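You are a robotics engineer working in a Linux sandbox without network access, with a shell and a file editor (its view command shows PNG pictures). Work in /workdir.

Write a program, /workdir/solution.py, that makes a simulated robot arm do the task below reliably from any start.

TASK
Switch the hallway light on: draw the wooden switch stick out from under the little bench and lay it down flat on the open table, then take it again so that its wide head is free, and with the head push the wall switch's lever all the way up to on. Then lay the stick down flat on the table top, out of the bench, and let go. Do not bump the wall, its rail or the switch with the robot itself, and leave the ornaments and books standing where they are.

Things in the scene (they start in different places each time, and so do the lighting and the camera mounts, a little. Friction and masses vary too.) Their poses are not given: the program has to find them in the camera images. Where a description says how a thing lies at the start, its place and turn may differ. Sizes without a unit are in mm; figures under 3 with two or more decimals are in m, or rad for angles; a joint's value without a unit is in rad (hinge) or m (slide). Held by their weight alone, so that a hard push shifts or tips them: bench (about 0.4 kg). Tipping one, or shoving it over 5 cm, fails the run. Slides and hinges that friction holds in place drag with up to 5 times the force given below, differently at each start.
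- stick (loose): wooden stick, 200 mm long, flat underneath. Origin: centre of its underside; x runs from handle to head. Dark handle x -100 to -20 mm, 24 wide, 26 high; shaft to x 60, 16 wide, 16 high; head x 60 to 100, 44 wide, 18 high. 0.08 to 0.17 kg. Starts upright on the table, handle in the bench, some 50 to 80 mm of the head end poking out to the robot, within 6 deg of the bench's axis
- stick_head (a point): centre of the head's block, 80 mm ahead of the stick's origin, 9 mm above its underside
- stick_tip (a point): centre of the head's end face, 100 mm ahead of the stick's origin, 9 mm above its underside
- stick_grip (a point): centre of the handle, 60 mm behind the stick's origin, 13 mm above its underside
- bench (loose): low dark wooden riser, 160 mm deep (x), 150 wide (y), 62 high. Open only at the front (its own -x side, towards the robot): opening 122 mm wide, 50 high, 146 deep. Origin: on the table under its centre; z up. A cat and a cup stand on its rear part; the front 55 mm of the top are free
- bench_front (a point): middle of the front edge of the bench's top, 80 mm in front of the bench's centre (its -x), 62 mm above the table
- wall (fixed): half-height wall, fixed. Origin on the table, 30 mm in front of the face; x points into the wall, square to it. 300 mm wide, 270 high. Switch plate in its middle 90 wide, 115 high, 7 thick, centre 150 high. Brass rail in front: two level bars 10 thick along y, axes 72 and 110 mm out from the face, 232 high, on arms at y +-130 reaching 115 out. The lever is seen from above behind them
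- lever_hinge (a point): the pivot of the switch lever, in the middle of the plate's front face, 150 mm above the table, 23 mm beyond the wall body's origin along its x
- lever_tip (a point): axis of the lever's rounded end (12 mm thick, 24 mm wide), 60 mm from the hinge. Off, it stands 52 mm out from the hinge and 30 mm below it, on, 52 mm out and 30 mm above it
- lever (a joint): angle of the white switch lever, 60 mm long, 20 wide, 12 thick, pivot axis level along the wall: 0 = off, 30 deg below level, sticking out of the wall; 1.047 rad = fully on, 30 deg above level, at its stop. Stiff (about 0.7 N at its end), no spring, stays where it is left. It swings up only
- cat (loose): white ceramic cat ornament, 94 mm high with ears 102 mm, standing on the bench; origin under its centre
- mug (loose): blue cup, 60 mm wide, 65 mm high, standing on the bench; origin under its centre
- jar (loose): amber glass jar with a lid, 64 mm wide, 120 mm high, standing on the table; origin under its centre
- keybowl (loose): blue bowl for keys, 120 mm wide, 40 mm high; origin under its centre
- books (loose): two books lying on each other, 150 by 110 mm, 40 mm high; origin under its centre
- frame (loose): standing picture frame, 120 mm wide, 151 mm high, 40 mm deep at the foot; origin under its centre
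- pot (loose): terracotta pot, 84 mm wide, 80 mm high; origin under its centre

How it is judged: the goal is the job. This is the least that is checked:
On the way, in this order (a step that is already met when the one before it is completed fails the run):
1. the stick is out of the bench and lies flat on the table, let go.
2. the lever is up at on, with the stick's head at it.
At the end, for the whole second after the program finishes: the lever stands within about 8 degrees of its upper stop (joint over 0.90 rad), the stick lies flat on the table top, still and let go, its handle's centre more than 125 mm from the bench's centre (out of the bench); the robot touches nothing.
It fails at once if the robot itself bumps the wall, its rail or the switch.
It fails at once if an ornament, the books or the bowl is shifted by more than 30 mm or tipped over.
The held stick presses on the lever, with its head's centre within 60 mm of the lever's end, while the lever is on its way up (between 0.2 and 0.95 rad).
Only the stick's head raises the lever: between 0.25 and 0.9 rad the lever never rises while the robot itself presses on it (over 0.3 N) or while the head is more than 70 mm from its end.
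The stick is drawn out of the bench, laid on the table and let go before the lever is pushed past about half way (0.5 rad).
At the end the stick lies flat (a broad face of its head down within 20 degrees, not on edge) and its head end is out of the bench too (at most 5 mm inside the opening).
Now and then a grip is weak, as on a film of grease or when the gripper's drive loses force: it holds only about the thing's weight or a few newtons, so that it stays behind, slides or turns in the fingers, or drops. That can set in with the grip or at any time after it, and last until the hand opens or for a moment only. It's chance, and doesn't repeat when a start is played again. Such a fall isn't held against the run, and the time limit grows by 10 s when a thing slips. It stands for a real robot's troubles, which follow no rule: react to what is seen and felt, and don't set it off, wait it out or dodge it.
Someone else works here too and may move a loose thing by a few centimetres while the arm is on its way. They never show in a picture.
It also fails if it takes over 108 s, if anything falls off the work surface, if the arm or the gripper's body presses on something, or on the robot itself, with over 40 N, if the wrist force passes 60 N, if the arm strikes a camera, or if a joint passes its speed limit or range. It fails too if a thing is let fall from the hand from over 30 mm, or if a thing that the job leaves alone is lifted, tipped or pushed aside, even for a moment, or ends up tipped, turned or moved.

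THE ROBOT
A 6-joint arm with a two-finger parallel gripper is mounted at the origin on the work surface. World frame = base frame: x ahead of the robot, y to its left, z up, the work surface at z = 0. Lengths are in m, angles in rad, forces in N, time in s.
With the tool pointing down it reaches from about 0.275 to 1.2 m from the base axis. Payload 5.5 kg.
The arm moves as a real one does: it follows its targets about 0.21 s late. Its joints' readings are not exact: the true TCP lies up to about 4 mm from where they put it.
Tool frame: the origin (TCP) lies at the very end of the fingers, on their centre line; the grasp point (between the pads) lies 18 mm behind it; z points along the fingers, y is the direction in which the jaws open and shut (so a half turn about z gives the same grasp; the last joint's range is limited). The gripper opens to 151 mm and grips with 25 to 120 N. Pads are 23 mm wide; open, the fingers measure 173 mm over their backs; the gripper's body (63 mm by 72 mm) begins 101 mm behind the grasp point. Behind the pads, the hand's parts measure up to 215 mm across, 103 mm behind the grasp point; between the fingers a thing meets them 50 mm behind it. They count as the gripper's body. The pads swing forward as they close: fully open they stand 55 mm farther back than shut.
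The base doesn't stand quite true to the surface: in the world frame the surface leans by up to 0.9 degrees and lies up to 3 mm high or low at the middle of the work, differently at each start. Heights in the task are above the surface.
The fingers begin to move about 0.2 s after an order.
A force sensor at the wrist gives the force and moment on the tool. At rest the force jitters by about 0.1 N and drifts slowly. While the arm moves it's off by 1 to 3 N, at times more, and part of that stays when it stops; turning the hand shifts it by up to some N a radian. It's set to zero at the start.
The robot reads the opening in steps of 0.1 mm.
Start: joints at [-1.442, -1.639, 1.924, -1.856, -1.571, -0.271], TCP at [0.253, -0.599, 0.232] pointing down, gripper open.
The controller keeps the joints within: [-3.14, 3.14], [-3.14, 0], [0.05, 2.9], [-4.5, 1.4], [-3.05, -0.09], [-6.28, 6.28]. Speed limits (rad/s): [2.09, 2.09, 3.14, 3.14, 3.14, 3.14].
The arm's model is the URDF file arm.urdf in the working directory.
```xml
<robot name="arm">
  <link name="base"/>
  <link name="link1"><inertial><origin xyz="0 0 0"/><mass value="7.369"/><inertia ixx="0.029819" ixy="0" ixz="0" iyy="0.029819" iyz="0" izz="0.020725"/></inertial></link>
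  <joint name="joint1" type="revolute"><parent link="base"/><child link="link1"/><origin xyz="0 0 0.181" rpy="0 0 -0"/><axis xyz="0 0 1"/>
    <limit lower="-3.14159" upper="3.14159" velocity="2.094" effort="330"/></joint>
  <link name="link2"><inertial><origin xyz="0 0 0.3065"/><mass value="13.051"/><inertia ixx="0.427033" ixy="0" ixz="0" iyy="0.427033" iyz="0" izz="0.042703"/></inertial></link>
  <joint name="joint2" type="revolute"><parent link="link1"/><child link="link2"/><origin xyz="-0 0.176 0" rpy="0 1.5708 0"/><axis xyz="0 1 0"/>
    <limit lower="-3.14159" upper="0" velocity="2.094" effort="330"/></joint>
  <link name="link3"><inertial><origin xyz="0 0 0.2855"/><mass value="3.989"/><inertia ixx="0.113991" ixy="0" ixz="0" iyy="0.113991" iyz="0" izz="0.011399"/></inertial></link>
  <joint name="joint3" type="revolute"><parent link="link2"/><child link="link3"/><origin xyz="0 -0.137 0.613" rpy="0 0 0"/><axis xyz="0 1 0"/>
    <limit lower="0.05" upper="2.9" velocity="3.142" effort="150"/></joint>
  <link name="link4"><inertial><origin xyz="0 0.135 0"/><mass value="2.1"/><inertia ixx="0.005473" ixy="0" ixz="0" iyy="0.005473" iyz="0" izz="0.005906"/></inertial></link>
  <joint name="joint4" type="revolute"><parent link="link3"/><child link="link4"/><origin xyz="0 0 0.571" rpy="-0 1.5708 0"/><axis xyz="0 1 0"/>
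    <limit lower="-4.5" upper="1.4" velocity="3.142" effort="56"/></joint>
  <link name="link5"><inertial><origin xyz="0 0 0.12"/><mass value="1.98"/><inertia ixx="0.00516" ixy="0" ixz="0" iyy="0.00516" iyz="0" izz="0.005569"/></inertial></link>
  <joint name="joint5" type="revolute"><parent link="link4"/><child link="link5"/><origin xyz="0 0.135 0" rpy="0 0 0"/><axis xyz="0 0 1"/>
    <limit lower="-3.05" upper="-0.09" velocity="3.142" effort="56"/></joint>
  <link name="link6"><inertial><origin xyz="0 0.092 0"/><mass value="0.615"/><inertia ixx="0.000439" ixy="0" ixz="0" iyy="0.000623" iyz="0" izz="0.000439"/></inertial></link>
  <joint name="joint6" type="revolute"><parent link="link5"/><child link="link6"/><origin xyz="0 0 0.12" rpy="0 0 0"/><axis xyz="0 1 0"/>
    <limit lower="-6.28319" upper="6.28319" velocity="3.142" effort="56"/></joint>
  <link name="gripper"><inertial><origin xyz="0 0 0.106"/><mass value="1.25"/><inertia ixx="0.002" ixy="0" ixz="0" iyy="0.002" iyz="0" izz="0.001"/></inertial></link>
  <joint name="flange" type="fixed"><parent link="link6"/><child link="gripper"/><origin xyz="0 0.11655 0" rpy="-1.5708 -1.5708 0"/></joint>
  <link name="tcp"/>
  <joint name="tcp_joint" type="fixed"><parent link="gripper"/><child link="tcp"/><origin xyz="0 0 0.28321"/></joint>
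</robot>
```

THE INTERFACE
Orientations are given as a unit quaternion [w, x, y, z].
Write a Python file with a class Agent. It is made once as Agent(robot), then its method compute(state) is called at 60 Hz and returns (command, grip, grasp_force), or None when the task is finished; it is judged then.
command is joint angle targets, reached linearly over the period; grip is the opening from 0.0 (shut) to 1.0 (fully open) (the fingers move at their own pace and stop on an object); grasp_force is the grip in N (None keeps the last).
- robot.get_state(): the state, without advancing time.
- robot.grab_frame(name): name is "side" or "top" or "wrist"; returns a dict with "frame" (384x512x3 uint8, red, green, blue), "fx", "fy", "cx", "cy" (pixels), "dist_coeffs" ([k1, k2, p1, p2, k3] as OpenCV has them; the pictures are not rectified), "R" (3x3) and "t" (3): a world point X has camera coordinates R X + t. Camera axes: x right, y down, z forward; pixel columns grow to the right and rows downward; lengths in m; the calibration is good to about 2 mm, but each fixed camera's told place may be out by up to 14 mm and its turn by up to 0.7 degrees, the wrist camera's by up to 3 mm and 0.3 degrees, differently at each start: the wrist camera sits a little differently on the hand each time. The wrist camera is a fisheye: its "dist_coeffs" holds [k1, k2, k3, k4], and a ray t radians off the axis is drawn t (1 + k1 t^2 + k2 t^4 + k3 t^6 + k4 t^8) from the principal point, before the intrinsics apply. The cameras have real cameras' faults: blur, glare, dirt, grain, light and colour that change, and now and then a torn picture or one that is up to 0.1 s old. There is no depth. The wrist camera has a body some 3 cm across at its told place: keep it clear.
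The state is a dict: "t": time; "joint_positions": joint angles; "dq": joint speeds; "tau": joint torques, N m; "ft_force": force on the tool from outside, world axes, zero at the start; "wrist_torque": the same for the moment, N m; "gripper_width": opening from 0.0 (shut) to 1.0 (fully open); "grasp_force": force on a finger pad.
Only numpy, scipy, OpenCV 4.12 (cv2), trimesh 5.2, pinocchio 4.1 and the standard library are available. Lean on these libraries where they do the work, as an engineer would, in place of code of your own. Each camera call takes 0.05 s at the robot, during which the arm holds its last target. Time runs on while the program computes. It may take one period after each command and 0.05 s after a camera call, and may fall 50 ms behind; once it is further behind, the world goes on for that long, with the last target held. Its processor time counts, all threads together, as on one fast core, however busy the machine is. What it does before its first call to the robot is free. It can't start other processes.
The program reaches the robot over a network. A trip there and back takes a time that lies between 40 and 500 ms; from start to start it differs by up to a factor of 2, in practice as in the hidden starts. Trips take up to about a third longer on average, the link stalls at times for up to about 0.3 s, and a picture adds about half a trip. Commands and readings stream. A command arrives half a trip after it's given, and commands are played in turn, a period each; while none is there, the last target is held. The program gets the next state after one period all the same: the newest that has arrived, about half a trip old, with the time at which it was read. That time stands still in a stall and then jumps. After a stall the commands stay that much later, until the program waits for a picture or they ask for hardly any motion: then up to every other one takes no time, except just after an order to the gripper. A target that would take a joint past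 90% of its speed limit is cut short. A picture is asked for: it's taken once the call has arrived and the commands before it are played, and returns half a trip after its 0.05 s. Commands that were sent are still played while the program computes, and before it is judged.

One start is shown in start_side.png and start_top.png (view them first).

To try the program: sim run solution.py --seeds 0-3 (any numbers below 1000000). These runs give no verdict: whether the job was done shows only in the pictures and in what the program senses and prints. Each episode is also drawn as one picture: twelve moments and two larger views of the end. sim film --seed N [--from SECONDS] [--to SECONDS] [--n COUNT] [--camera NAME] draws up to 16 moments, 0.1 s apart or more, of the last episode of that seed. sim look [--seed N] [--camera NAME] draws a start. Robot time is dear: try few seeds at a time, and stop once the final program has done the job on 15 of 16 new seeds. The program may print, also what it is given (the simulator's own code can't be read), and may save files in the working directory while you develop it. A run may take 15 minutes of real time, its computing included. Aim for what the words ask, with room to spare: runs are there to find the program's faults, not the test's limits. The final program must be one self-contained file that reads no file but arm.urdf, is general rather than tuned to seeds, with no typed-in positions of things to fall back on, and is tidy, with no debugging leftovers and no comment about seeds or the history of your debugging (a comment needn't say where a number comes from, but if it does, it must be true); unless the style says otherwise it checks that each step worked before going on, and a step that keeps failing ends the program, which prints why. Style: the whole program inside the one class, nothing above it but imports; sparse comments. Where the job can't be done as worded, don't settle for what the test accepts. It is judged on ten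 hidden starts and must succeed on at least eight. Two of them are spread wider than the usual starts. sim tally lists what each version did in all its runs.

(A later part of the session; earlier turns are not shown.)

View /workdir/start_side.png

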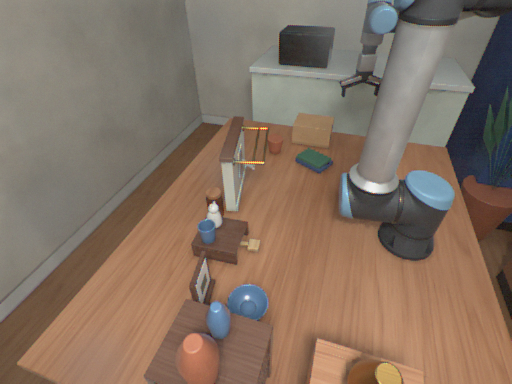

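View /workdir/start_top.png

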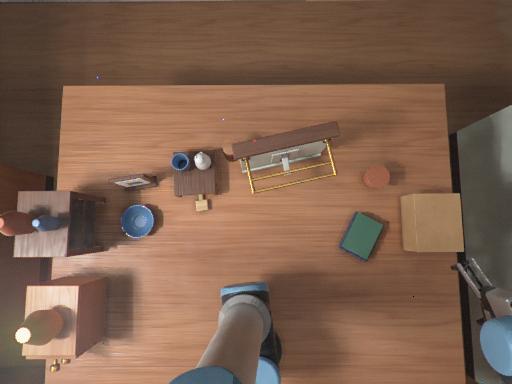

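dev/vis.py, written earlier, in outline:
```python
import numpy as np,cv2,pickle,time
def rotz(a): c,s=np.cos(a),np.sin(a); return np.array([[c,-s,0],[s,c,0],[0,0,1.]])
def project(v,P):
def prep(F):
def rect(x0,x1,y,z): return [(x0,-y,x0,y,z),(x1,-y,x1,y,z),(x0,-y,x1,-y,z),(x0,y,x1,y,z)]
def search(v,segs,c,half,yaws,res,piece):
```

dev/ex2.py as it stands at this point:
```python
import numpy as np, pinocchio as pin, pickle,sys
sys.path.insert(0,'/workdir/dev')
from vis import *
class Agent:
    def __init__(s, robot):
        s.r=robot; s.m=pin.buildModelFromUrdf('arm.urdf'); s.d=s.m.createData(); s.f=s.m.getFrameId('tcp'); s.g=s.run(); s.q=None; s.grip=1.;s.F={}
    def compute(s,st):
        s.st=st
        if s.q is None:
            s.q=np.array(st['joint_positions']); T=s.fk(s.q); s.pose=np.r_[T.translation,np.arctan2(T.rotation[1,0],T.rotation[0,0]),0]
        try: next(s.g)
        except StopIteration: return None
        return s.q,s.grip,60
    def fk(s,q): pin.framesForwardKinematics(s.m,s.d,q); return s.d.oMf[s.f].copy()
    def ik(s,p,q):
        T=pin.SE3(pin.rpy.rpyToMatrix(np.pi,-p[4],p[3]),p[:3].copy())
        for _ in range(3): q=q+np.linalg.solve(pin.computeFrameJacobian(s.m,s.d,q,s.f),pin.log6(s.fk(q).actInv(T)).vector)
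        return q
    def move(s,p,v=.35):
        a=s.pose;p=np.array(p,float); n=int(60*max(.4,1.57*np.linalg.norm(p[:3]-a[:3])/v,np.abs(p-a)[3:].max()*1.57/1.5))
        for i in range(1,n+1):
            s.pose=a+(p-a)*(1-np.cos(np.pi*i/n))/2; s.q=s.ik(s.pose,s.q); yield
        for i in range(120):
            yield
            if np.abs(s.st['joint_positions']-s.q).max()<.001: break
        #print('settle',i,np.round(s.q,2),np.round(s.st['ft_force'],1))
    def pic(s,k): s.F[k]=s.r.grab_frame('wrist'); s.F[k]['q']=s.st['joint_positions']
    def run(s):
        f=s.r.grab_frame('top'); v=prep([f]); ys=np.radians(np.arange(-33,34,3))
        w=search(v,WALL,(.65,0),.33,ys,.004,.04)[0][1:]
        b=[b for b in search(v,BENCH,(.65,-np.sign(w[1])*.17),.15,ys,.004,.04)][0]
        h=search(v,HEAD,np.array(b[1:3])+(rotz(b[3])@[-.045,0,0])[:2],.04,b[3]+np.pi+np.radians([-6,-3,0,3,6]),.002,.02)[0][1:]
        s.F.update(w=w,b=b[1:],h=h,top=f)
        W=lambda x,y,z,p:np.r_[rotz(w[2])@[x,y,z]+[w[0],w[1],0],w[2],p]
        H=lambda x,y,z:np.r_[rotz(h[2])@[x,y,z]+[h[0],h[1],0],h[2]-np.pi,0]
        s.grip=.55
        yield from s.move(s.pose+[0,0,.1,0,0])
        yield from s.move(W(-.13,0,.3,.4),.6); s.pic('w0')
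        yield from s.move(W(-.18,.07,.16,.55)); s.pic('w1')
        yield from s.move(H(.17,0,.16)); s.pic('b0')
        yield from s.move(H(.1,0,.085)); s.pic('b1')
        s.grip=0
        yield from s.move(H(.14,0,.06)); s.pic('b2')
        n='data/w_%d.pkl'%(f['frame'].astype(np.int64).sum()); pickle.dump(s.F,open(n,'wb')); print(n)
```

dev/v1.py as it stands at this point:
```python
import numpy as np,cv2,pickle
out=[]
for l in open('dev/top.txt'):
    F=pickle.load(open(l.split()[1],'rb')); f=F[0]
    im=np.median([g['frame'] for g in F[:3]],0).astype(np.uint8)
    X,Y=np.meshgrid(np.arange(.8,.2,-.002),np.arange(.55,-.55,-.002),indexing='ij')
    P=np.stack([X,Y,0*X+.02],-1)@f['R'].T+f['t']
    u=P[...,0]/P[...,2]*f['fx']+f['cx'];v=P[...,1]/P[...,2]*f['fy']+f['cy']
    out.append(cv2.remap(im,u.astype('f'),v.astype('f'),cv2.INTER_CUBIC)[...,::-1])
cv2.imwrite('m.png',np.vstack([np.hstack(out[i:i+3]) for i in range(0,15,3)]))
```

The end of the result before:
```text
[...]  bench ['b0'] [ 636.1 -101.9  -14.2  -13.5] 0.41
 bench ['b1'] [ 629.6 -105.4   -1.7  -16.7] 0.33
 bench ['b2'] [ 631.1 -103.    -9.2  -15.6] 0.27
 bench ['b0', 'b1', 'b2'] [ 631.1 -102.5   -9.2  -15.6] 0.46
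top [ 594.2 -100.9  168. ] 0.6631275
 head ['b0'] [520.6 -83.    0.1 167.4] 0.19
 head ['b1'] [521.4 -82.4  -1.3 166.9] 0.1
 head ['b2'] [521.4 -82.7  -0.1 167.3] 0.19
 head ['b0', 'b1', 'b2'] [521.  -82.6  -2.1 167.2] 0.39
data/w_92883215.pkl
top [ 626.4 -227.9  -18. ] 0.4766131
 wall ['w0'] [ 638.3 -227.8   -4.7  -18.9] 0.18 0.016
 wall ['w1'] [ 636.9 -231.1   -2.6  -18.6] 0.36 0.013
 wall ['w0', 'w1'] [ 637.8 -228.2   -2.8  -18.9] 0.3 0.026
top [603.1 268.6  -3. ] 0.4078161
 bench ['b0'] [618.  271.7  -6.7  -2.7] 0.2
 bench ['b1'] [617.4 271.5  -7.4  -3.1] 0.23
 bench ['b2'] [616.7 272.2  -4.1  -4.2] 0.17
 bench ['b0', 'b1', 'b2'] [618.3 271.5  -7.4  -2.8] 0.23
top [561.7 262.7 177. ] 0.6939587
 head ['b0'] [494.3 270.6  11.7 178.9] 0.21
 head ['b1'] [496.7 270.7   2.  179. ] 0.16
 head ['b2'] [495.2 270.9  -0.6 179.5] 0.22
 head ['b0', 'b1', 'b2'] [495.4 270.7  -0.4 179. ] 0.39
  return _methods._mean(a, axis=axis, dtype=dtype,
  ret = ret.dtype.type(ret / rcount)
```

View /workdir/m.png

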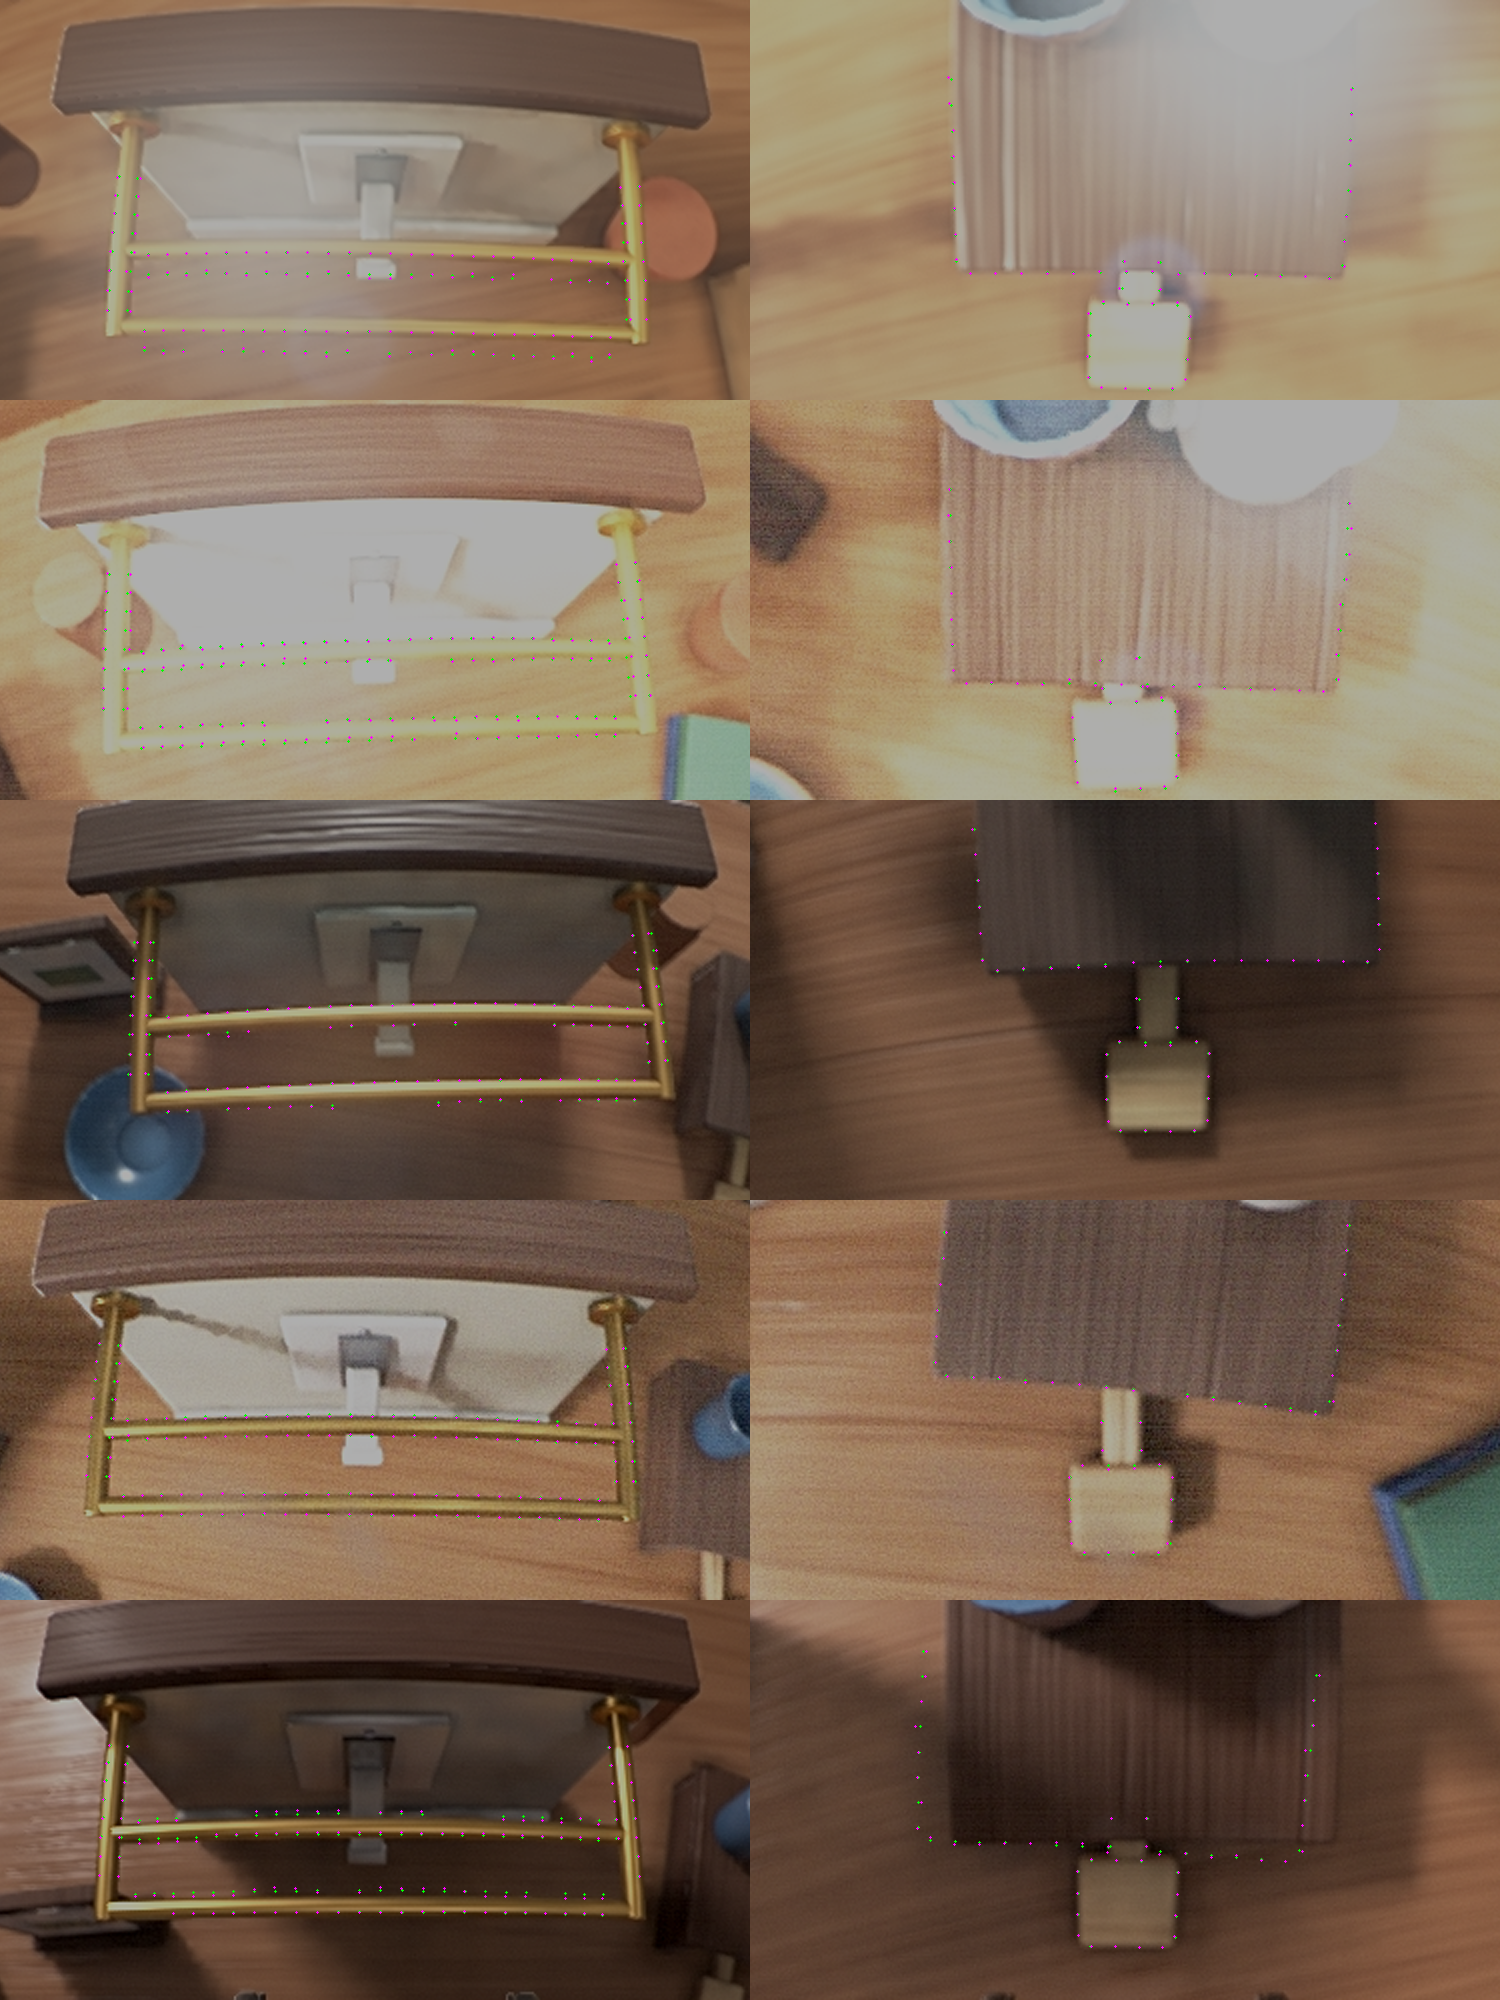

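```bash
cd /workdir; cat > dev/sweep.py <<'E'
import pickle,glob,os,sys; sys.path.insert(0,'dev')
from vis import *
np.set_printoptions(precision=2,suppress=True,linewidth=170)
def mask(U):
    u,v=np.abs(U[...,0]-268),U[...,1]
    return (U[...,0]>4)&(U[...,0]<507)&(v>4)&(v<379)&((v<190)|(u>160)|((u<45)&(v<250)))
def sweep(a,b,c,half=.15):
    g=np.arange(-half,half,.0015); G=np.stack(np.meshgrid(g+c[0],g+c[1],[0],indexing='ij'),-1)[:,:,0]
    zs=np.arange(-.015,.0151,.002); S=[]
    ok=mask(project(a,G))&mask(project(b,G))
    for z in zs:
        I=[]
        for v in(a,b):
            im=cv2.remap(v['log'].sum(-1),project(v,G+[0,0,z]).astype('f'),None,cv2.INTER_LINEAR)
            im=cv2.GaussianBlur(im,(0,0),.8);im=im-cv2.GaussianBlur(im,(0,0),3); I.append((im/np.sqrt(cv2.GaussianBlur(im*im,(0,0),5)+1e-5))[ok])
        S.append(np.corrcoef(*I)[0,1])
    S=np.array(S);k=np.clip(S.argmax(),1,len(S)-2)
    return round(1e3*zs[k]+(S[k-1]-S[k+1])/(S[k-1]-2*S[k]+S[k+1]),1),round(S.max(),2),round(S.min(),2)
if __name__=='__main__':
  for n in sorted(glob.glob('data/w_*'),key=os.path.getmtime):
    F=pickle.load(open(n,'rb')); V={k:prep([F[k]]) for k in ['w0','w1','b0','b1','b2']};h=F['h'];c=rotz(h[2])@[.11,0,0]+[h[0],h[1],0]
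    t=time.time();print(n,c,[tuple(map(float,sweep(V[a],V[b],c))) for a,b in(('b0','b1'),('b0','b2'),('b1','b2'),('w0','b1'))],time.time()-t)
E
python3 dev/sweep.py
```

```text
data/w_50503210.pkl [0.52 0.24 0.  ] [(2.6, 0.57, 0.06), (-0.8, 0.63, 0.53), (1.5, 0.52, -0.09), (10.1, 0.24, -0.1)] 0.6370077133178711
data/w_65791875.pkl [0.5  0.22 0.  ] [(6.6, 0.46, 0.01), (8.4, 0.47, 0.26), (7.7, 0.56, 0.32), (9.6, 0.12, 0.03)] 0.660069465637207
data/w_65419672.pkl [ 0.5  -0.09  0.  ] [(2.5, 0.79, -0.01), (2.7, 0.79, 0.44), (2.1, 0.73, 0.4), (-2.6, 0.3, -0.05)] 0.6299557685852051
data/w_57428628.pkl [ 0.49 -0.21  0.  ] [(5.9, 0.63, -0.06), (6.4, 0.64, 0.29), (3.5, 0.56, 0.27), (3.2, 0.29, -0.06)] 0.6307871341705322
data/w_70324598.pkl [ 0.49 -0.08  0.  ] [(-2.6, 0.56, 0.05), (-2.4, 0.61, 0.36), (-1.6, 0.61, 0.42), (-7.5, 0.22, 0.02)] 0.6351792812347412
data/w_92883215.pkl [0.45 0.27 0.  ] [(-5.2, 0.65, 0.11), (-5.4, 0.68, 0.39), (-3.9, 0.63, 0.45), (3.3, 0.34, -0.01)] 0.6012952327728271
```

```bash
cd /workdir; cat > solution.py <<'E'
import cv2
import numpy as np
import pinocchio as pin


class Agent:
    """Draws the stick out, takes it again by the handle and pushes the switch on with its head.

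    A pose is [x, y, z, yaw, pitch] of a frame with z up; positive pitch raises its x axis.
    The hand's frame sits at the TCP with x towards the wrist camera.
    """

    RATE = 60
    STROKE = 0.151
    OPEN = 0.105
    FIRM, LIGHT = 120.0, 25.0
    GRIP_HEIGHT = 0.005
    HOVER = 0.10
    HIGH = 0.33
    HINGE = np.array([0.023, 0.0, 0.150])
    LEVER_OFF, LEVER_TRAVEL = -np.pi / 6, np.pi / 3

    # Solids as (x0, x1, half width, z0, z1) in their owner's frame.
    WALL_SOLIDS = [(0.02, 0.08, 0.165, 0, 0.28), (-0.085, 0.03, 0.14, 0.22, 0.24),
                   (-0.045, 0.03, 0.045, 0.09, 0.21)]
    BENCH_SOLIDS = [(-0.08, 0.08, 0.075, 0, 0.062), (-0.025, 0.08, 0.075, 0.062, 0.165)]

    # Outlines as level rectangles (x0, x1, y0, y1, z, shade, sides). Shade is +1 for a part
    # lighter than what lies around it, -1 for a darker one; the sides are at x0, x1, y0, y1.
    RAIL = [(-0.085, -0.075, -0.12, 0.12, 0.232, 0, "1100"),
            (-0.047, -0.037, -0.12, 0.12, 0.232, 0, "1100"),
            (-0.085, 0.015, -0.135, -0.125, 0.232, 0, "0011"),
            (-0.085, 0.015, 0.125, 0.135, 0.232, 0, "0011")]
    WALL = RAIL + [(0.025, 0.072, -0.16, 0.16, 0.275, 0, "1111")]
    BENCH = [(-0.08, 0.08, -0.075, 0.075, 0.062, 0, "1111")]
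    HEAD = [(0.06, 0.1, -0.022, 0.022, 0.017, 1, "1111"),
            (0.035, 0.06, -0.008, 0.008, 0.017, 1, "0011")]
    STICK = [(0.06, 0.1, -0.022, 0.022, 0.017, 1, "1111"),
             (-0.02, 0.06, -0.008, 0.008, 0.017, 1, "0011"),
             (-0.1, -0.02, -0.012, 0.012, 0.024, -1, "1111")]
    LEVER = [(0.024, 0.054, -0.011, 0.011, 0, 1, "0011"),
             (0.054, 0.066, -0.013, 0.013, 0, 1, "0111")]

    class Failure(Exception):
        pass

    def __init__(self, robot):
        cv2.setNumThreads(1)
        self.robot = robot
        self.model = pin.buildModelFromUrdf("arm.urdf")
        self.data = self.model.createData()
        self.tcp = self.model.getFrameId("tcp")
        self.state = self.joints = self.hand = None
        self.opening, self.squeeze = self.OPEN, self.FIRM
        self.wall = self.bench = self.stick = self.spot = self.grasp = None
        self.plane = np.zeros(3)
        self.steps = self.job()

    def compute(self, state):
        self.state = state
        if self.joints is None:
            self.joints = np.array(state["joint_positions"], float)
            tool = self.forward(self.joints)
            yaw = np.arctan2(tool.rotation[1, 0], tool.rotation[0, 0])
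            self.hand = np.r_[tool.translation, yaw, 0.0]
        try:
            next(self.steps)
        except StopIteration:
            return None
        except self.Failure as reason:
            self.say(f"giving up: {reason}")
            return None
        return self.joints, self.opening / self.STROKE, self.squeeze

    def say(self, text):
        print(f"[{self.state['t']:5.1f} s] {text}")

    # The job

    def job(self):
        self.survey()
        yield from self.move(np.r_[self.hand[:2], self.HIGH, self.hand[3:]], settle=False)
        yield from self.measure_wall()
        yield from self.measure_table()
        for _ in range(7):
            if not (yield from self.take_stick()):
                continue
            if self.in_bench():
                yield from self.draw_out()
                continue
            pushed = yield from self.push_lever()
            yield from self.put_away()
            if not pushed:
                continue
            yield from self.find_stick()
            angle = yield from self.measure_lever()
            if angle > self.LEVER_TRAVEL - 0.1 and not self.in_bench():
                self.say("the light is on and the stick lies on the table")
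                return
        raise self.Failure("the lever is still not on after repeated tries")

    def survey(self):
        """Finds wall, bench, stick and a free spot roughly, in the top camera."""
        turns = np.radians(np.arange(-36, 37, 3))
        ahead = np.array([0.65, 0, 0, 0, 0])
        for _ in range(3):
            view = self.picture("top", count=2)
            score, self.wall = self.match([view], self.WALL, self.turned(ahead, turns), 0.36, 0.004)[0]
            if score < 0.1:
                continue
            self.hide(view, self.wall, self.WALL_SOLIDS)
            benches = self.match([view], self.BENCH, self.turned(ahead, turns), 0.36, 0.004)
            found = []
            for bench_score, bench in self.distinct(benches, 5):
                guess = self.compose(bench, -0.045, 0, 0, np.pi)
                poses = self.turned(guess, np.radians([-6, -3, 0, 3, 6]))
                head_score, stick = self.match([view], self.HEAD, poses, 0.04, 0.002)[0]
                found.append((bench_score + head_score, bench, stick))
            score, self.bench, self.stick = max(found, key=lambda f: f[0])
            if score > 0.25:
                self.spot = self.free_spot(view)
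                return
        raise self.Failure("wall, bench and stick were not all found in the top camera")

    def free_spot(self, view):
        """The place on the table that is farthest from the robot and from everything else."""
        grid = self.grid(np.arange(0.2, 0.62, 0.005), np.arange(-0.55, 0.55, 0.005))
        red, green, blue = cv2.split(cv2.blur(self.sample(view, grid + [0, 0, 0.03]), (3, 3)))
        radius = np.hypot(grid[..., 0], grid[..., 1])
        taken = (np.maximum(green, blue) > red + 0.03) & (radius > 0.33)
        for pose, solids in self.obstacles():
            for z in (0.03, 0.23):
                taken |= self.distance(grid + [0, 0, z], pose, solids) < 0.003
        room = cv2.distanceTransform((~taken).astype(np.uint8), cv2.DIST_L2, 5) * 0.005
        middle = (self.wall[1] + self.bench[1]) / 2
        merit = np.minimum(room, 0.17) - 0.1 * np.abs(grid[..., 1] - middle) + 0.05 * grid[..., 0]
        return grid.reshape(-1, 3)[np.where(grid[..., 0] > 0.37, merit, -1).argmax()]

    def wall_views(self):
        """Two pictures from above, through the gap between the wall and its rail."""
        views = []
        side = np.sign(self.local(self.wall, self.hand[:3])[1]) or 1.0
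        for y in (0.1 * side, -0.1 * side):
            yield from self.travel(self.compose(self.wall, -0.105, y - 0.01, 0.295))
            views.append(self.picture())
        return views

    def measure_wall(self):
        for _ in range(3):
            views = yield from self.wall_views()
            poses = self.turned(self.wall, np.radians(np.arange(-4.5, 5, 1.5)))
            pose = self.match(views, self.RAIL, poses, 0.045, 0.002)[0][1]
            for step in (0.003, 0.001):
                poses = [pose + [0, 0, k * step, 0, 0] for k in range(-3, 4)]
                pose = self.match(views, self.RAIL, poses, 0.006, 0.001)[0][1]
                poses = self.turned(pose, np.arange(-2, 3) * step * 3)
                score, pose = self.match(views, self.RAIL, poses, 0.004, 0.001)[0]
            if score > 0.1:
                self.wall = pose
                return
        raise self.Failure("the wall's rail was not found in the wrist camera")

    def measure_lever(self):
        """The lever's angle above off, by stereo."""
        for _ in range(2):
            views = yield from self.wall_views()
            hinge = self.compose(self.wall, *self.HINGE, np.pi)
            poses = [hinge + [0, 0, 0, 0, self.LEVER_OFF + a] for a in np.arange(-0.1, 1.2, 0.025)]
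            score, pose = self.match(views, self.LEVER, poses, 0.004, 0.001, piece=0.01)[0]
            if score > 0.1:
                self.say(f"the lever is seen at {pose[4] - self.LEVER_OFF:.2f} rad")
                return pose[4] - self.LEVER_OFF
        raise self.Failure("the lever was not found in the wrist camera")

    def measure_table(self):
        """Fits the table's plane to its grain, seen from two places in front of the bench."""
        for _ in range(3):
            views = []
            for x in (0.19, 0.10):
                yield from self.travel(self.compose(self.stick, x, 0, self.HOVER, np.pi))
                views.append(self.picture())
                self.hide(views[-1], self.bench, self.BENCH_SOLIDS)
            score, plane = self.fit_plane(views, self.compose(self.stick, 0.14, 0, 0))
            if score > 0.15:
                self.plane = plane
                return
        raise self.Failure("the table's height could not be measured")

    def find_stick(self):
        """Hovers over the place to take the stick by, until that agrees with the picture."""
        for _ in range(4):
            yield from self.travel(self.hover())
            if not self.locate_stick(0.07, np.radians(np.arange(-16, 17, 4))):
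                yield from self.search_stick()
                continue
            error = self.unwrapped(self.hover()) - self.hand
            if np.hypot(*error[:2]) < 0.035 and abs(error[3]) < 0.3:
                return
        raise self.Failure("the stick keeps turning up where it is not expected")

    def search_stick(self):
        """Looks for a lost stick from high up, around the place where it was last."""
        for dx, dy in ((0, 0), (0.1, 0), (-0.08, 0), (0, 0.15), (0, -0.15)):
            x, y = self.stick[0] + dx, self.stick[1] + dy
            yield from self.travel(np.array([max(x - 0.07, 0.31), y, self.HIGH - 0.03, 0, 0]))
            if self.locate_stick(0.2, np.radians(np.arange(0, 360, 6)), 0.003):
                return
        raise self.Failure("the stick was not found lying flat on the table")

    def take_stick(self):
        yield from self.find_stick()
        self.grasp = self.choose_grasp()
        if self.grasp is None:
            raise self.Failure("the stick lies where the hand has no room to take it")
        yield from self.move(self.unwrapped(self.holding(self.stick) + [0, 0, 0.07, 0, 0]), settle=False)
        self.stick[3] = self.hand[3] - self.grasp[1]
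        yield from self.move(self.holding(self.stick), 0.15)
        aimed = self.stick.copy()
        seen = self.locate_stick(0.04, [0.0], check_bench=False)
        shift = np.hypot(*(self.stick - aimed)[:2])
        if not seen or shift > 0.008:
            self.say("the stick has moved")
            yield from self.rise()
            return False
        self.stick = aimed
        yield from self.set_grip(self.grasp[2] - 0.018, self.FIRM)
        if not self.has_stick():
            self.say("the fingers missed the stick")
            yield from self.let_go()
            return False
        return True

    def draw_out(self):
        tail = self.local(self.bench, self.compose(self.stick, -0.1, 0, 0)[:3])
        goal = self.compose(self.stick, tail[0] + 0.08 + 0.045, 0, 0)
        yield from self.carry(self.stick + [0, 0, 0.007, 0, 0], 0.05, settle=False)
        if (yield from self.carry(self.on_table(goal, 0.008), 0.15, limit=12)):
            self.say("the stick is drawn out")
        yield from self.lay_down()

    def push_lever(self):
        """Carries the stick to the switch and lifts the lever; False if that broke off."""
        yaw = self.unwrapped(self.holding(self.wall))[3] - self.grasp[1]
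        if not (yield from self.carry(self.stick + [0, 0, 0.025, 0, 0], 0.1, settle=False)):
            return False
        if abs(yaw - self.stick[3]) > 0.6:
            if not (yield from self.carry(self.on_table(np.r_[self.spot, yaw, 0], 0.03), settle=False)):
                return False

        def tip_at(out, height, pitch):
            pose = self.compose(self.wall, self.HINGE[0] - out, 0, height)
            return self.compose(np.r_[pose[:3], yaw, pitch], -0.1, 0, -0.018)

        if not (yield from self.carry(tip_at(0.10, 0.100, 0.12))) or not self.sits_true():
            return False
        if not (yield from self.carry(tip_at(0.032, 0.102, 0.12), 0.08, limit=7)):
            return False
        if (yield from self.carry(tip_at(0.037, 0.155, 0.30), 0.05, limit=10, settle=False)):
            yield from self.carry(tip_at(0.040, 0.180, 0.35), 0.015, limit=10, rezero=False)
        pushed = self.has_stick()
        if pushed:
            yield from self.carry(self.stick - [0, 0, 0.006, 0, 0], 0.05, settle=False)
        return pushed

    def put_away(self):
        """Backs away from the wall and lays the stick on the free spot."""
        depth = self.local(self.wall, self.hand[:3])[0] + 0.22
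        if depth > 0:
            back = -depth * np.r_[self.rotation(self.wall)[:, 0], 0, 0]
            if not (yield from self.carry(self.stick + back, 0.15, settle=False)):
                yield from self.move(self.hand + back, 0.15, settle=False)
        if self.has_stick():
            self.squeeze = 2 * self.LIGHT
            over = self.on_table(np.r_[self.spot, self.stick[3], 0], 0.05)
            yield from self.carry(over, settle=False)
        yield from self.lay_down()

    def lay_down(self):
        """Contact is stiff, so the grip is eased first and the last millimetres go slowly."""
        if self.has_stick():
            self.squeeze = self.LIGHT
            yield from self.carry(self.on_table(self.stick, 0.005), 0.06, limit=20)
            yield from self.carry(self.on_table(self.stick, 0.001), 0.004, limit=5)
        else:
            self.say("the stick slipped from the fingers")
        yield from self.let_go()

    def let_go(self):
        yield from self.set_grip(self.OPEN, self.LIGHT)
        self.stick = self.on_table(self.stick)
        yield from self.rise()

    def rise(self):
        height = max(self.hand[2], self.on_table(self.hand, self.HOVER)[2])
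        yield from self.move(np.r_[self.hand[:2], height, self.hand[3:]], settle=False)

    # Grasps and clearances

    def in_bench(self):
        axis = np.array([self.compose(self.stick, x, 0, 0.01)[:3] for x in np.linspace(-0.1, 0.1, 11)])
        inside = self.local(self.bench, axis)
        return bool(((np.abs(inside[:, 0]) < 0.105) & (np.abs(inside[:, 1]) < 0.065)).any())

    def choose_grasp(self):
        """(place along the stick, hand's turn against it, width there), or None without room."""
        if self.in_bench():
            return 0.085, np.pi, 0.044
        for x in (-0.05, -0.065, -0.08):
            for turn in (0.0, np.pi):
                poses = [self.compose(self.stick, x, 0, z, turn) for z in np.linspace(0, self.HOVER, 6)]
                if min(map(self.clearance, poses)) > 0.012:
                    return x, turn, 0.024
        return None

    def hover(self):
        grasp = self.choose_grasp()
        x, turn, _ = grasp or (-0.05, 0.0, None)
        return self.compose(self.on_table(self.stick), x, 0, self.HOVER if grasp else self.HIGH, turn)

    def holding(self, stick):
        x, turn, _ = self.grasp
        return np.r_[self.compose(stick, x, 0, self.GRIP_HEIGHT, turn)[:4], stick[4] * np.cos(turn)]

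    def has_stick(self):
        return abs(self.state["gripper_width"] * self.STROKE - self.grasp[2]) < 0.007

    def obstacles(self):
        return (self.wall, self.WALL_SOLIDS), (self.bench, self.BENCH_SOLIDS)

    def clearance(self, hand):
        """Distance of the hand, as a set of balls, from the wall and the bench."""
        half = max(self.opening, 0.024) / 2
        balls = [(0.099, 0.01, 0.224, 0.022), (0.06, 0, 0.24, 0.025)]
        balls += [(0, 0, z, 0.045 if z < 0.28 else 0.06) for z in np.arange(0.14, 0.42, 0.025)]
        for y in (-1, 1):
            balls += [(0, y * (half + 0.005), z, 0.016) for z in (0.02, 0.04)]
            balls += [(0, y * (half + 0.012), z, 0.028) for z in (0.07, 0.095, 0.12)]
        balls = np.array(balls)
        centres = hand[:3] + balls[:, :3] @ self.rotation(hand).T
        return min((self.distance(centres, *thing) - balls[:, 3]).min() for thing in self.obstacles())

    def distance(self, points, pose, solids):
        p = self.local(pose, points)
        return np.min([np.linalg.norm(p - np.clip(p, [x0, -y, z0], [x1, y, z1]), axis=-1)
                       for x0, x1, y, z0, z1 in solids], axis=0)

    # Motion

    def forward(self, joints):
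        pin.framesForwardKinematics(self.model, self.data, joints)
        return self.data.oMf[self.tcp].copy()

    def aim(self, hand):
        goal = pin.SE3(self.rotation(hand) * [1, -1, -1], hand[:3].copy())
        q = self.joints
        for _ in range(3):
            error = pin.log6(self.forward(q).actInv(goal)).vector
            q = q + np.linalg.solve(pin.computeFrameJacobian(self.model, self.data, q, self.tcp), error)
        within = (q > self.model.lowerPositionLimit + 0.01) & (q < self.model.upperPositionLimit - 0.01)
        if not within.all() or np.abs(q - self.joints).max() > 0.06:
            raise self.Failure(f"the hand cannot reach {np.round(hand[:3], 3)}")
        self.joints, self.hand = q, hand

    def path(self, start, goal, speed):
        distance = np.linalg.norm((goal - start)[:3])
        turn = np.abs(goal - start)[3:].max()
        peak = max(distance / speed, turn / (1.2 if self.opening < self.OPEN else 2.0))
        count = int(self.RATE * max(np.pi / 2 * peak, 1.2 * np.sqrt(distance), 0.25))
        for share in (1 - np.cos(np.linspace(0, np.pi, count + 1)[1:])) / 2:
            yield start + share * (goal - start)

    def settle(self):
        for _ in range(2 * self.RATE):
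            yield
            if np.abs(self.state["joint_positions"] - self.joints).max() < 0.001:
                return

    def move(self, goal, speed=0.5, settle=True):
        for hand in self.path(self.hand, goal, speed):
            self.aim(hand)
            yield
        if settle:
            yield from self.settle()

    def travel(self, goal):
        """Moves the empty hand straight there if that is clear, or else over the top."""
        goal = self.unwrapped(goal)
        ends = min(self.clearance(self.hand), self.clearance(goal))
        between = min(map(self.clearance, np.linspace(self.hand, goal, 20)))
        if between < min(0.03, ends - 0.003):
            for pose in (self.hand, goal):
                yield from self.move(np.r_[pose[:2], self.HIGH, pose[3:]], settle=False)
        yield from self.move(goal)

    def carry(self, goal, speed=0.3, limit=np.inf, settle=True, rezero=True):
        """Moves the held stick; False if it is lost or the force changes by more than the limit."""
        if rezero:
            self.rest_force = np.array(self.state["ft_force"])
        for stick in self.path(self.stick, goal, speed):
            if not self.has_stick():
                return False
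            if np.linalg.norm(self.state["ft_force"] - self.rest_force) > limit:
                yield from self.back_off()
                return False
            self.stick = stick
            self.aim(self.holding(stick))
            yield
        if settle:
            yield from self.settle()
        return self.has_stick()

    def back_off(self):
        """Takes the target back to where the hand was when it felt the contact."""
        lead = np.r_[self.hand[:3] - self.forward(self.state["joint_positions"]).translation, 0, 0]
        for _ in range(4):
            self.stick = self.stick - lead / 4
            self.aim(self.holding(self.stick))
            yield
        yield from self.settle()

    def set_grip(self, opening, squeeze):
        """Orders the fingers and waits until they have moved and come to rest."""
        self.opening, self.squeeze = opening, squeeze
        widths = []
        for _ in range(4 * self.RATE):
            yield
            widths.append((self.state["t"], self.state["gripper_width"] * self.STROKE))
            now, width = widths[-1]
            earlier = [w for t, w in widths if t < now - 0.15]
            if earlier and abs(width - widths[0][1]) > 0.01 and abs(width - earlier[-1]) < 0.0005:
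                return
        raise self.Failure("the fingers do not follow their order")

    # Geometry

    @staticmethod
    def rotation(pose):
        return pin.rpy.rpyToMatrix(0.0, -float(pose[4]), float(pose[3]))

    def compose(self, pose, x, y, z, turn=0.0):
        return np.r_[pose[:3] + self.rotation(pose) @ [x, y, z], pose[3] + turn, pose[4]]

    def local(self, pose, points):
        return (points - pose[:3]) @ self.rotation(pose)

    def on_table(self, pose, height=0.0):
        return np.r_[pose[:2], self.plane @ np.r_[pose[:2], 1] + height, pose[3], 0]

    def unwrapped(self, hand):
        """The same pose with the yaw nearest to the present one that the last joint allows."""
        yaws = (hand[3] + np.pi) % (2 * np.pi) + np.array([-3, -1, 1]) * np.pi
        yaws = yaws[np.abs(yaws) < 4.2]
        return np.r_[hand[:3], yaws[np.abs(yaws - self.hand[3]).argmin()], hand[4]]

    @staticmethod
    def turned(pose, turns):
        return [pose + [0, 0, 0, turn, 0] for turn in turns]

    @staticmethod
    def grid(xs, ys):
        return np.stack(np.broadcast_arrays(xs[:, None], ys[None], 0.0), axis=-1)

    # Vision

    def picture(self, name="wrist", count=1):
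        shots = [self.robot.grab_frame(name) for _ in range(count)]
        view = dict(shots[0])
        mean = np.mean([shot["frame"] for shot in shots], axis=0, dtype=np.float32)
        view["log"] = np.log(cv2.GaussianBlur(mean, (0, 0), 0.7) + 20)
        view["seen"] = np.zeros(mean.shape[:2], np.float32)
        view["seen"][3:-3, 3:-3] = 1
        if name == "wrist":
            half = 1630 * self.state["gripper_width"] * self.STROKE / 2
            for side in (-1, 1):
                finger = [(half - 14, 182), (half + 25, 182), (half + 100, 215), (half + 100, 384),
                          (0, 384), (0, 305), (max(half - 70, 0), 290), (half - 14, 240)]
                corners = np.array(finger) * [side, 1] + [270, 0]
                cv2.fillPoly(view["seen"], [corners.astype(np.int32)], 0)
        return view

    @staticmethod
    def project(view, points):
        x, y, z = np.moveaxis((points @ view["R"].T + view["t"]).astype(np.float32), -1, 0)
        k = [float(c) for c in view["dist_coeffs"]]
        if len(k) == 4:
            r = np.sqrt(x * x + y * y) + 1e-9
            angle = np.arctan2(r, z)
            a = angle * angle
            scale = angle * (1 + a * (k[0] + a * (k[1] + a * (k[2] + a * k[3])))) / r
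        else:
            a = (x * x + y * y) / (z * z)
            scale = (1 + a * (k[0] + a * (k[1] + a * k[4]))) / z
        pixels = [x * scale * view["fx"] + view["cx"], y * scale * view["fy"] + view["cy"]]
        return np.stack(pixels, axis=-1).astype(np.float32)

    def sample(self, view, points, layer="log"):
        return cv2.remap(view[layer], self.project(view, points), None, cv2.INTER_LINEAR,
                         borderMode=cv2.BORDER_REPLICATE)

    def hide(self, view, pose, solids):
        """Marks the pixels that these solids cover as not seen."""
        for x0, x1, y, z0, z1 in solids:
            box = np.stack(np.meshgrid(np.linspace(x0, x1, 3), np.linspace(-y, y, 5), [z0, z1]), -1)
            pixels = self.project(view, pose[:3] + box.reshape(-1, 3) @ self.rotation(pose).T)
            hull = cv2.convexHull(pixels.astype(np.int32))
            cv2.fillConvexPoly(view["seen"], hull, 0)
            cv2.polylines(view["seen"], [hull], True, 0, 5)

    @staticmethod
    def edge_pieces(outline, piece, cell):
        """Cuts an outline into (height, axis across the edge, sign of the step, cell x, cell y)."""
        pieces = []
        for x0, x1, y0, y1, z, shade, sides in outline:
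            edges = [((x0, y0), (x0, y1)), ((x1, y0), (x1, y1)), ((x0, y0), (x1, y0)), ((x0, y1), (x1, y1))]
            for side, (a, b) in enumerate(np.array(edges)):
                count = max(1, round(np.abs(b - a).sum() / piece)) * int(sides[side])
                for k in range(count):
                    i, j = np.round((a + (b - a) * (k + 0.5) / count) / cell).astype(int)
                    pieces.append((z, side // 2, shade * (-1) ** side, i, j))
        return pieces

    def edge_evidence(self, view, points, kinds, length):
        """Maps of how much each point looks like an edge of each (axis, sign); 0 where hidden."""
        pixels = self.project(view, points)
        image = cv2.remap(view["log"], pixels, None, cv2.INTER_LINEAR, borderMode=cv2.BORDER_REPLICATE)
        seen = cv2.remap(view["seen"], pixels, None, cv2.INTER_NEAREST)
        image = cv2.GaussianBlur(image, (3, 3), 0.6)
        maps = {}
        for axis in {axis for axis, _ in kinds}:
            along = (1, length) if axis else (length, 1)
            step = cv2.blur(cv2.Sobel(image, -1, axis, 1 - axis, scale=1 / 8), along)
            size = np.sqrt(cv2.transform(step * step, np.ones((1, 3))))
            strength = size / (size + 2 * cv2.blur(size, (31, 31)) + 0.01)
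            rise = step[..., 1] + step[..., 2]
            weight = cv2.blur(seen, along) ** 2
            for sign in (sign for a, sign in kinds if a == axis):
                maps[axis, sign] = (strength * (rise * sign >= 0) - 0.3) * weight
        return maps

    def match(self, views, outline, poses, reach, cell, piece=None):
        """Slides an outline up to reach in the plane of each pose; (score, pose), best first."""
        piece = piece or min(0.04, max(0.015, 10 * cell))
        pieces = self.edge_pieces(outline, piece, cell)
        length, n = int(piece / cell) | 1, int(round(reach / cell))
        cells = np.array([p[3:] for p in pieces])
        low, high = cells.min(axis=0) - length // 2 - 2, cells.max(axis=0) + length // 2 + 2
        grid = self.grid(*(np.arange(a - n, b + n + 1) * cell for a, b in zip(low, high)))
        results = []
        for pose in poses:
            rotation = self.rotation(pose)
            plane = grid @ rotation.T + pose[:3]
            total = np.zeros((2 * n + 1, 2 * n + 1), np.float32)
            for view in views:
                for z in {p[0] for p in pieces}:
                    level = [p for p in pieces if p[0] == z]
                    maps = self.edge_evidence(view, plane + z * rotation[:, 2], {p[1:3] for p in level}, length)
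                    for _, axis, sign, i, j in level:
                        total += maps[axis, sign][i - low[0]:, j - low[1]:][:2 * n + 1, :2 * n + 1]
            for _ in range(2):
                i, j = np.unravel_index(total.argmax(), total.shape)
                score = total[i, j] / len(pieces) / len(views)
                results.append((score, self.compose(pose, (i - n) * cell, (j - n) * cell, 0)))
                total[max(i - 10, 0):i + 11, max(j - 10, 0):j + 11] = -np.inf
        return sorted(results, key=lambda result: -result[0])

    @staticmethod
    def distinct(results, count):
        kept = []
        for score, pose in results:
            if all(np.hypot(*(pose - other)[:2]) > 0.025 for _, other in kept):
                kept.append((score, pose))
        return kept[:count]

    def fit_plane(self, views, centre):
        """Sweeps a plane through a stereo pair; (agreement, [dz/dx, dz/dy, z at the origin])."""
        grid = self.grid(np.arange(-80, 80) * 0.0015, np.arange(-160, 160) * 0.0015) + [*centre[:2], 0]
        seen = np.minimum(*(self.sample(view, grid, "seen") for view in views))
        seen = cv2.erode(seen, np.ones((15, 15)))
        for view in views:
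            view["grey"] = view["log"].sum(axis=-1)

        def patches(image):
            return cv2.resize(image, (20, 10), interpolation=cv2.INTER_AREA).ravel()

        def grain(view, z):
            image = self.sample(view, grid + [0, 0, z], "grey")
            image = cv2.GaussianBlur(image, (0, 0), 0.8) - cv2.GaussianBlur(image, (0, 0), 3)
            return image / np.sqrt(cv2.blur(image * image, (15, 15)) + 1e-5)

        heights = np.linspace(-0.02, 0.02, 21)
        volume = np.array([patches(grain(views[0], z) * grain(views[1], z) * seen) for z in heights])
        volume = cv2.resize(volume, (200, 21 * 9), interpolation=cv2.INTER_CUBIC)[4:-4]
        xy = np.stack([patches(grid[..., k]) - centre[k] for k in (0, 1)] + [np.ones(200)])
        slopes = np.linspace(-0.018, 0.018, 13)
        planes = np.stack(np.meshgrid(slopes, slopes, np.linspace(-0.012, 0.012, 61)), -1).reshape(-1, 3)
        rows = np.round((planes @ xy - heights[0]) / np.ptp(heights) * (len(volume) - 1)).astype(int)
        scores = volume[rows.clip(0, len(volume) - 1), np.arange(200)].sum(axis=1) / patches(seen).sum()
        plane = planes[scores.argmax()]
        return scores.max() - scores.min(), plane - [0, 0, plane[:2] @ centre[:2]]

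    def locate_stick(self, reach, turns, cell=0.002, check_bench=True):
        """Updates the stick's pose, and that of a bench it lies in, from a new wrist picture."""
        view = self.picture()
        if check_bench and self.in_bench():
            poses = self.turned(self.on_table(self.bench), np.radians(np.arange(-12, 13, 2)))
            score, pose = self.match([view], self.BENCH, poses, 0.06, 0.003)[0]
            if score > 0.05:
                self.bench = pose
        self.hide(view, self.bench, self.BENCH_SOLIDS)
        pose = self.match([view], self.STICK, self.turned(self.on_table(self.stick), turns), reach, cell)[0][1]
        head = self.on_table(self.compose(pose, 0.08, 0, 0))
        poses = [self.compose(p, -0.08, 0, 0) for p in self.turned(head, np.radians(np.arange(-4, 4.1, 1)))]
        score, pose = self.match([view], self.STICK, poses, 0.008, 0.001)[0]
        if score > 0.07:
            self.stick = pose
        return score > 0.07

    def sits_true(self):
        """Checks in the wrist camera that the stick has neither slid nor turned in the fingers."""
        if self.grasp[1]:
            return self.has_stick()
        view = self.picture()
        pivot = self.compose(self.stick, self.grasp[0], 0, 0.015)
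        poses = [self.compose(pivot + [0, 0, 0, 0, a], -self.grasp[0], 0, -0.015)
                 for a in np.radians(np.arange(-50, 11, 2))]
        score, pose = self.match([view], self.STICK, poses, 0.015, 0.001)[0]
        error = self.local(self.stick, self.compose(pose, 0.1, 0, 0)[:3]) - [0.1, 0, 0]
        if score > 0.07 and abs(error[0]) < 0.008 and abs(error[2]) < 0.016:
            return True
        self.say("the stick has shifted in the fingers")
        return False
E
cat > dev/dbg.py <<'E'
import numpy as np,pickle,time,os
_ns={}; exec(open('/workdir/solution.py').read(),_ns); Base=_ns['Agent']
np.set_printoptions(precision=1,suppress=True,linewidth=170)
U=np.array([1e3,1e3,1e3,57.3,57.3])
class Agent(Base):
    def __init__(s,r):
        super().__init__(r); s.L=[];s.M=[];s.V=[];s.name=None
    def picture(s,name='wrist',count=1):
        v=super().picture(name,count); v['i']=len(s.V); s.V.append(dict({k:x for k,x in v.items() if k not in('log','seen')},name=name,hand=s.hand,state=s.state,stick=s.stick,bench=s.bench,wall=s.wall,plane=s.plane,grasp=s.grasp))
        if s.name is None: s.name='/workdir/data/r_%d.pkl'%v['frame'].astype(np.int64).sum(); print(s.name)
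        return v
    def match(s,views,outline,poses,reach,cell,piece=None):
        t=time.process_time();r=super().match(views,outline,poses,reach,cell,piece)
        n=[k for k in('RAIL','WALL','BENCH','HEAD','STICK','LEVER','ON_EDGE') if getattr(s,k,None) is outline][0]
        s.M.append((n,[v['i'] for v in views],r[0],s.state['t'],time.process_time()-t,reach))
        return r
    def fit_plane(s,v,c):
        r=super().fit_plane(v,c); s.say(f'plane {r[0]:.2f} slopes {r[1][:2]*1e3} z {r[1]@np.r_[c[:2],1]*1e3:.1f}'); return r
    def back_off(s):
        s.say(f'contact {s.state["ft_force"]-s.rest_force} stick {s.stick*U} above {(s.stick-s.on_table(s.stick))[2]*1e3:.1f}'); yield from super().back_off()
    def compute(s,st):
        try: r=super().compute(st)
        except Exception:
            import traceback; traceback.print_exc(); r=None
        s.L.append(np.r_[st['t'],st['ft_force'],st['wrist_torque'],st['gripper_width']*151,st['grasp_force'],s.hand,s.forward(st['joint_positions']).translation,s.joints,s.clearance(s.hand) if len(s.L)%6==0 and s.bench is not None else np.nan])
        if r is None: pickle.dump((s.V,s.M,np.array(s.L)),open(s.name,'wb'))
        return r
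E
cat > dev/show.py <<'E'
import sys,pickle,numpy as np,cv2,os
os.chdir('/workdir');sys.path.insert(0,'.')
from solution import Agent
np.set_printoptions(precision=1,suppress=True,linewidth=170)
U=np.array([1e3,1e3,1e3,57.3,57.3]);a=Agent(None)
def draw(im,v,o,p,s=1,col=(0,255,0)):
    for x0,x1,y0,y1,z,_,_ in o:
        c=np.array([[x0,y0,z],[x1,y0,z],[x1,y1,z],[x0,y1,z],[x0,y0,z]]);P=np.concatenate([np.linspace(c[i],c[i+1],8) for i in range(4)])
        cv2.polylines(im,[(((a.project(v,p[:3]+P@a.rotation(p).T)+.5)*s-.5)*16).astype(np.int32)],False,col,1,cv2.LINE_AA,4)
if __name__=='__main__':
    V,M,L=pickle.load(open(sys.argv[1],'rb'));last={}
    for n,vi,(sc,p),t,dt,re in M:
        if n!='HEAD' or sc>.2: print(f'{t:5.1f} {n:6}{vi} {sc:.3f} {p*U} {dt:.2f}s')
        for i in vi:
            if n!='HEAD' or sc>last.get((i,n),(-9,))[0]: last[i,n]=(sc,p)
    I=[v['frame'].copy() for v in V]
    for (i,n),(sc,p) in last.items(): draw(I[i],V[i],getattr(a,n),p)
    for i,im in enumerate(I): cv2.putText(im,f"{i} t={V[i]['state']['t']:.0f}",(5,375),0,.6,(255,0,0),2)
    I+=[0*I[0]]*(-len(I)%4); cv2.imwrite('m.png',np.vstack([np.hstack(I[i:i+4]) for i in range(0,len(I),4)])[...,::-1])
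    print('min clearance',np.nanmin(L[:,-1]),'max q3',L[:,19].max())
E
cat > dev/offline_top.py <<'E'
import sys; sys.path.insert(0,'/workdir/dev')
from show import *
import time
class R:
    def grab_frame(s,n): return s.F.pop(0)
for l in open('dev/top.txt'):
    r=R(); r.F=pickle.load(open(l.split()[1],'rb'))[:3]*2; a.robot=r; sc=[]
    def m(*x,**k):
        o=Agent.match(a,*x,**k); sc.append(o[0][0]); return o
    a.match=m;t=time.time(); a.survey(); print(l.split()[0],a.wall[[0,1,3]]*U[[0,1,3]],a.bench[[0,1,3]]*U[[0,1,3]],a.stick[[0,1,3]]*U[[0,1,3]],a.spot*1e3,np.array(sc)*100,round(time.time()-t,2))
E
python3 dev/offline_top.py
```

```text
0 [ 659.1 -151.5  -15. ] [649.7 248.4  15. ] [611.4 253.1 198. ] [445.  50.   0.] [23.9 17.6 35.1 -3.9  9.  -6.3 -7.5] 0.35
1 [622.2 226.4   9. ] [ 664.3 -108.9   -3. ] [610.1 -99.5 174. ] [390.  60.   0.] [21.3 21.6 36.4 -7.  -7.7 -9.6 13.1] 0.37
2 [ 628.3 -250.9  -15. ] [674.7 200.4 -15. ] [630.7 210.1 165. ] [420. -25.   0.] [21.3 21.  38.6 -0.3 38.2 -0.8  0.4] 0.36
3 [632.6 179.3   3. ] [ 644.5 -213.8   -9. ] [ 595.  -201.6  168. ] [395. -20.   0.] [18.5 22.9 40.4 -6.  33.8 -8.5  1.9] 0.35
4 [ 675.8 -175.7   -6. ] [654.4 160.   -3. ] [616.4 180.  177. ] [430. -10.   0.] [19.9 24.8 36.5 -3.5 24.3 -4.6 -5.3] 0.32
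5 [646. 224.   0.] [ 609.4 -114.1  -12. ] [ 592.9 -100.3  168. ] [390.  55.   0.] [23.6 20.7 38.3 -7.3  8.  -7.5 -9.6] 0.35
6 [619.4 116.6   9. ] [ 658. -204.    0.] [ 604.4 -198.9  186. ] [385. -45.   0.] [15.1 19.6 36.7 -0.9 -0.6  2.4 36.7] 0.34
7 [611.  188.4  -9. ] [ 634.9 -160.3    9. ] [ 588.3 -165.6  186. ] [370. -40.   0.] [21.  22.3 40.  -6.1 -8.2 -7.5 -0.4] 0.33
8 [ 670.5 -154.7    9. ] [681.1 134.6  -3. ] [638.3 138.7 174. ] [395. -10.   0.] [ 25.3  23.1  38.3  33.4  -6.  -10.1  -9.8] 0.33
9 [659.2 141.7   6. ] [ 639.3 -166.     6. ] [ 606.9 -185.   189. ] [405. -10.   0.] [19.9 20.4 -3.9 35.8 -4.  -3.9  4.4] 0.34
10 [ 667.  -148.5   -9. ] [667.2 172.8   9. ] [633.4 179.  186. ] [435.  15.   0.] [20.7 26.2 35.7 -4.8 13.8 -6.5 -8.7] 0.35
11 [ 626.4 -227.9  -18. ] [604.1 270.8  -3. ] [561.2 267.1 180. ] [445.  25.   0.] [17.9 19.  34.2 -2.7 -5.7 -4.7 13.6] 0.31
12 [633.9 231.5   3. ] [ 673.3 -123.1   -6. ] [ 635.8 -132.2  168. ] [390.  55.   0.] [22.8 23.9 35.3 -0.7  4.7  2.5 -1.6] 0.31
13 [683.6 237.7  -9. ] [713.1 -95.4  -3. ] [ 677.5 -100.1  174. ] [415.  70.   0.] [23.4 19.7  5.1 34.6 37.   6.3 -4.7] 0.32
14 [654.9 199.2   9. ] [ 653.9 -228.1    3. ] [ 612.1 -222.1  186. ] [430. -15.   0.] [26.  22.8 38.2 -2.3 18.8 -5.9 33.5] 0.29
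15 [ 648.7 -190.2  -15. ] [661.7 111.4  -6. ] [625.5 121.2 174. ] [420. -40.   0.] [25.6 27.3 35.6 -5.7 -9.  -6.8 -1.4] 0.27
```

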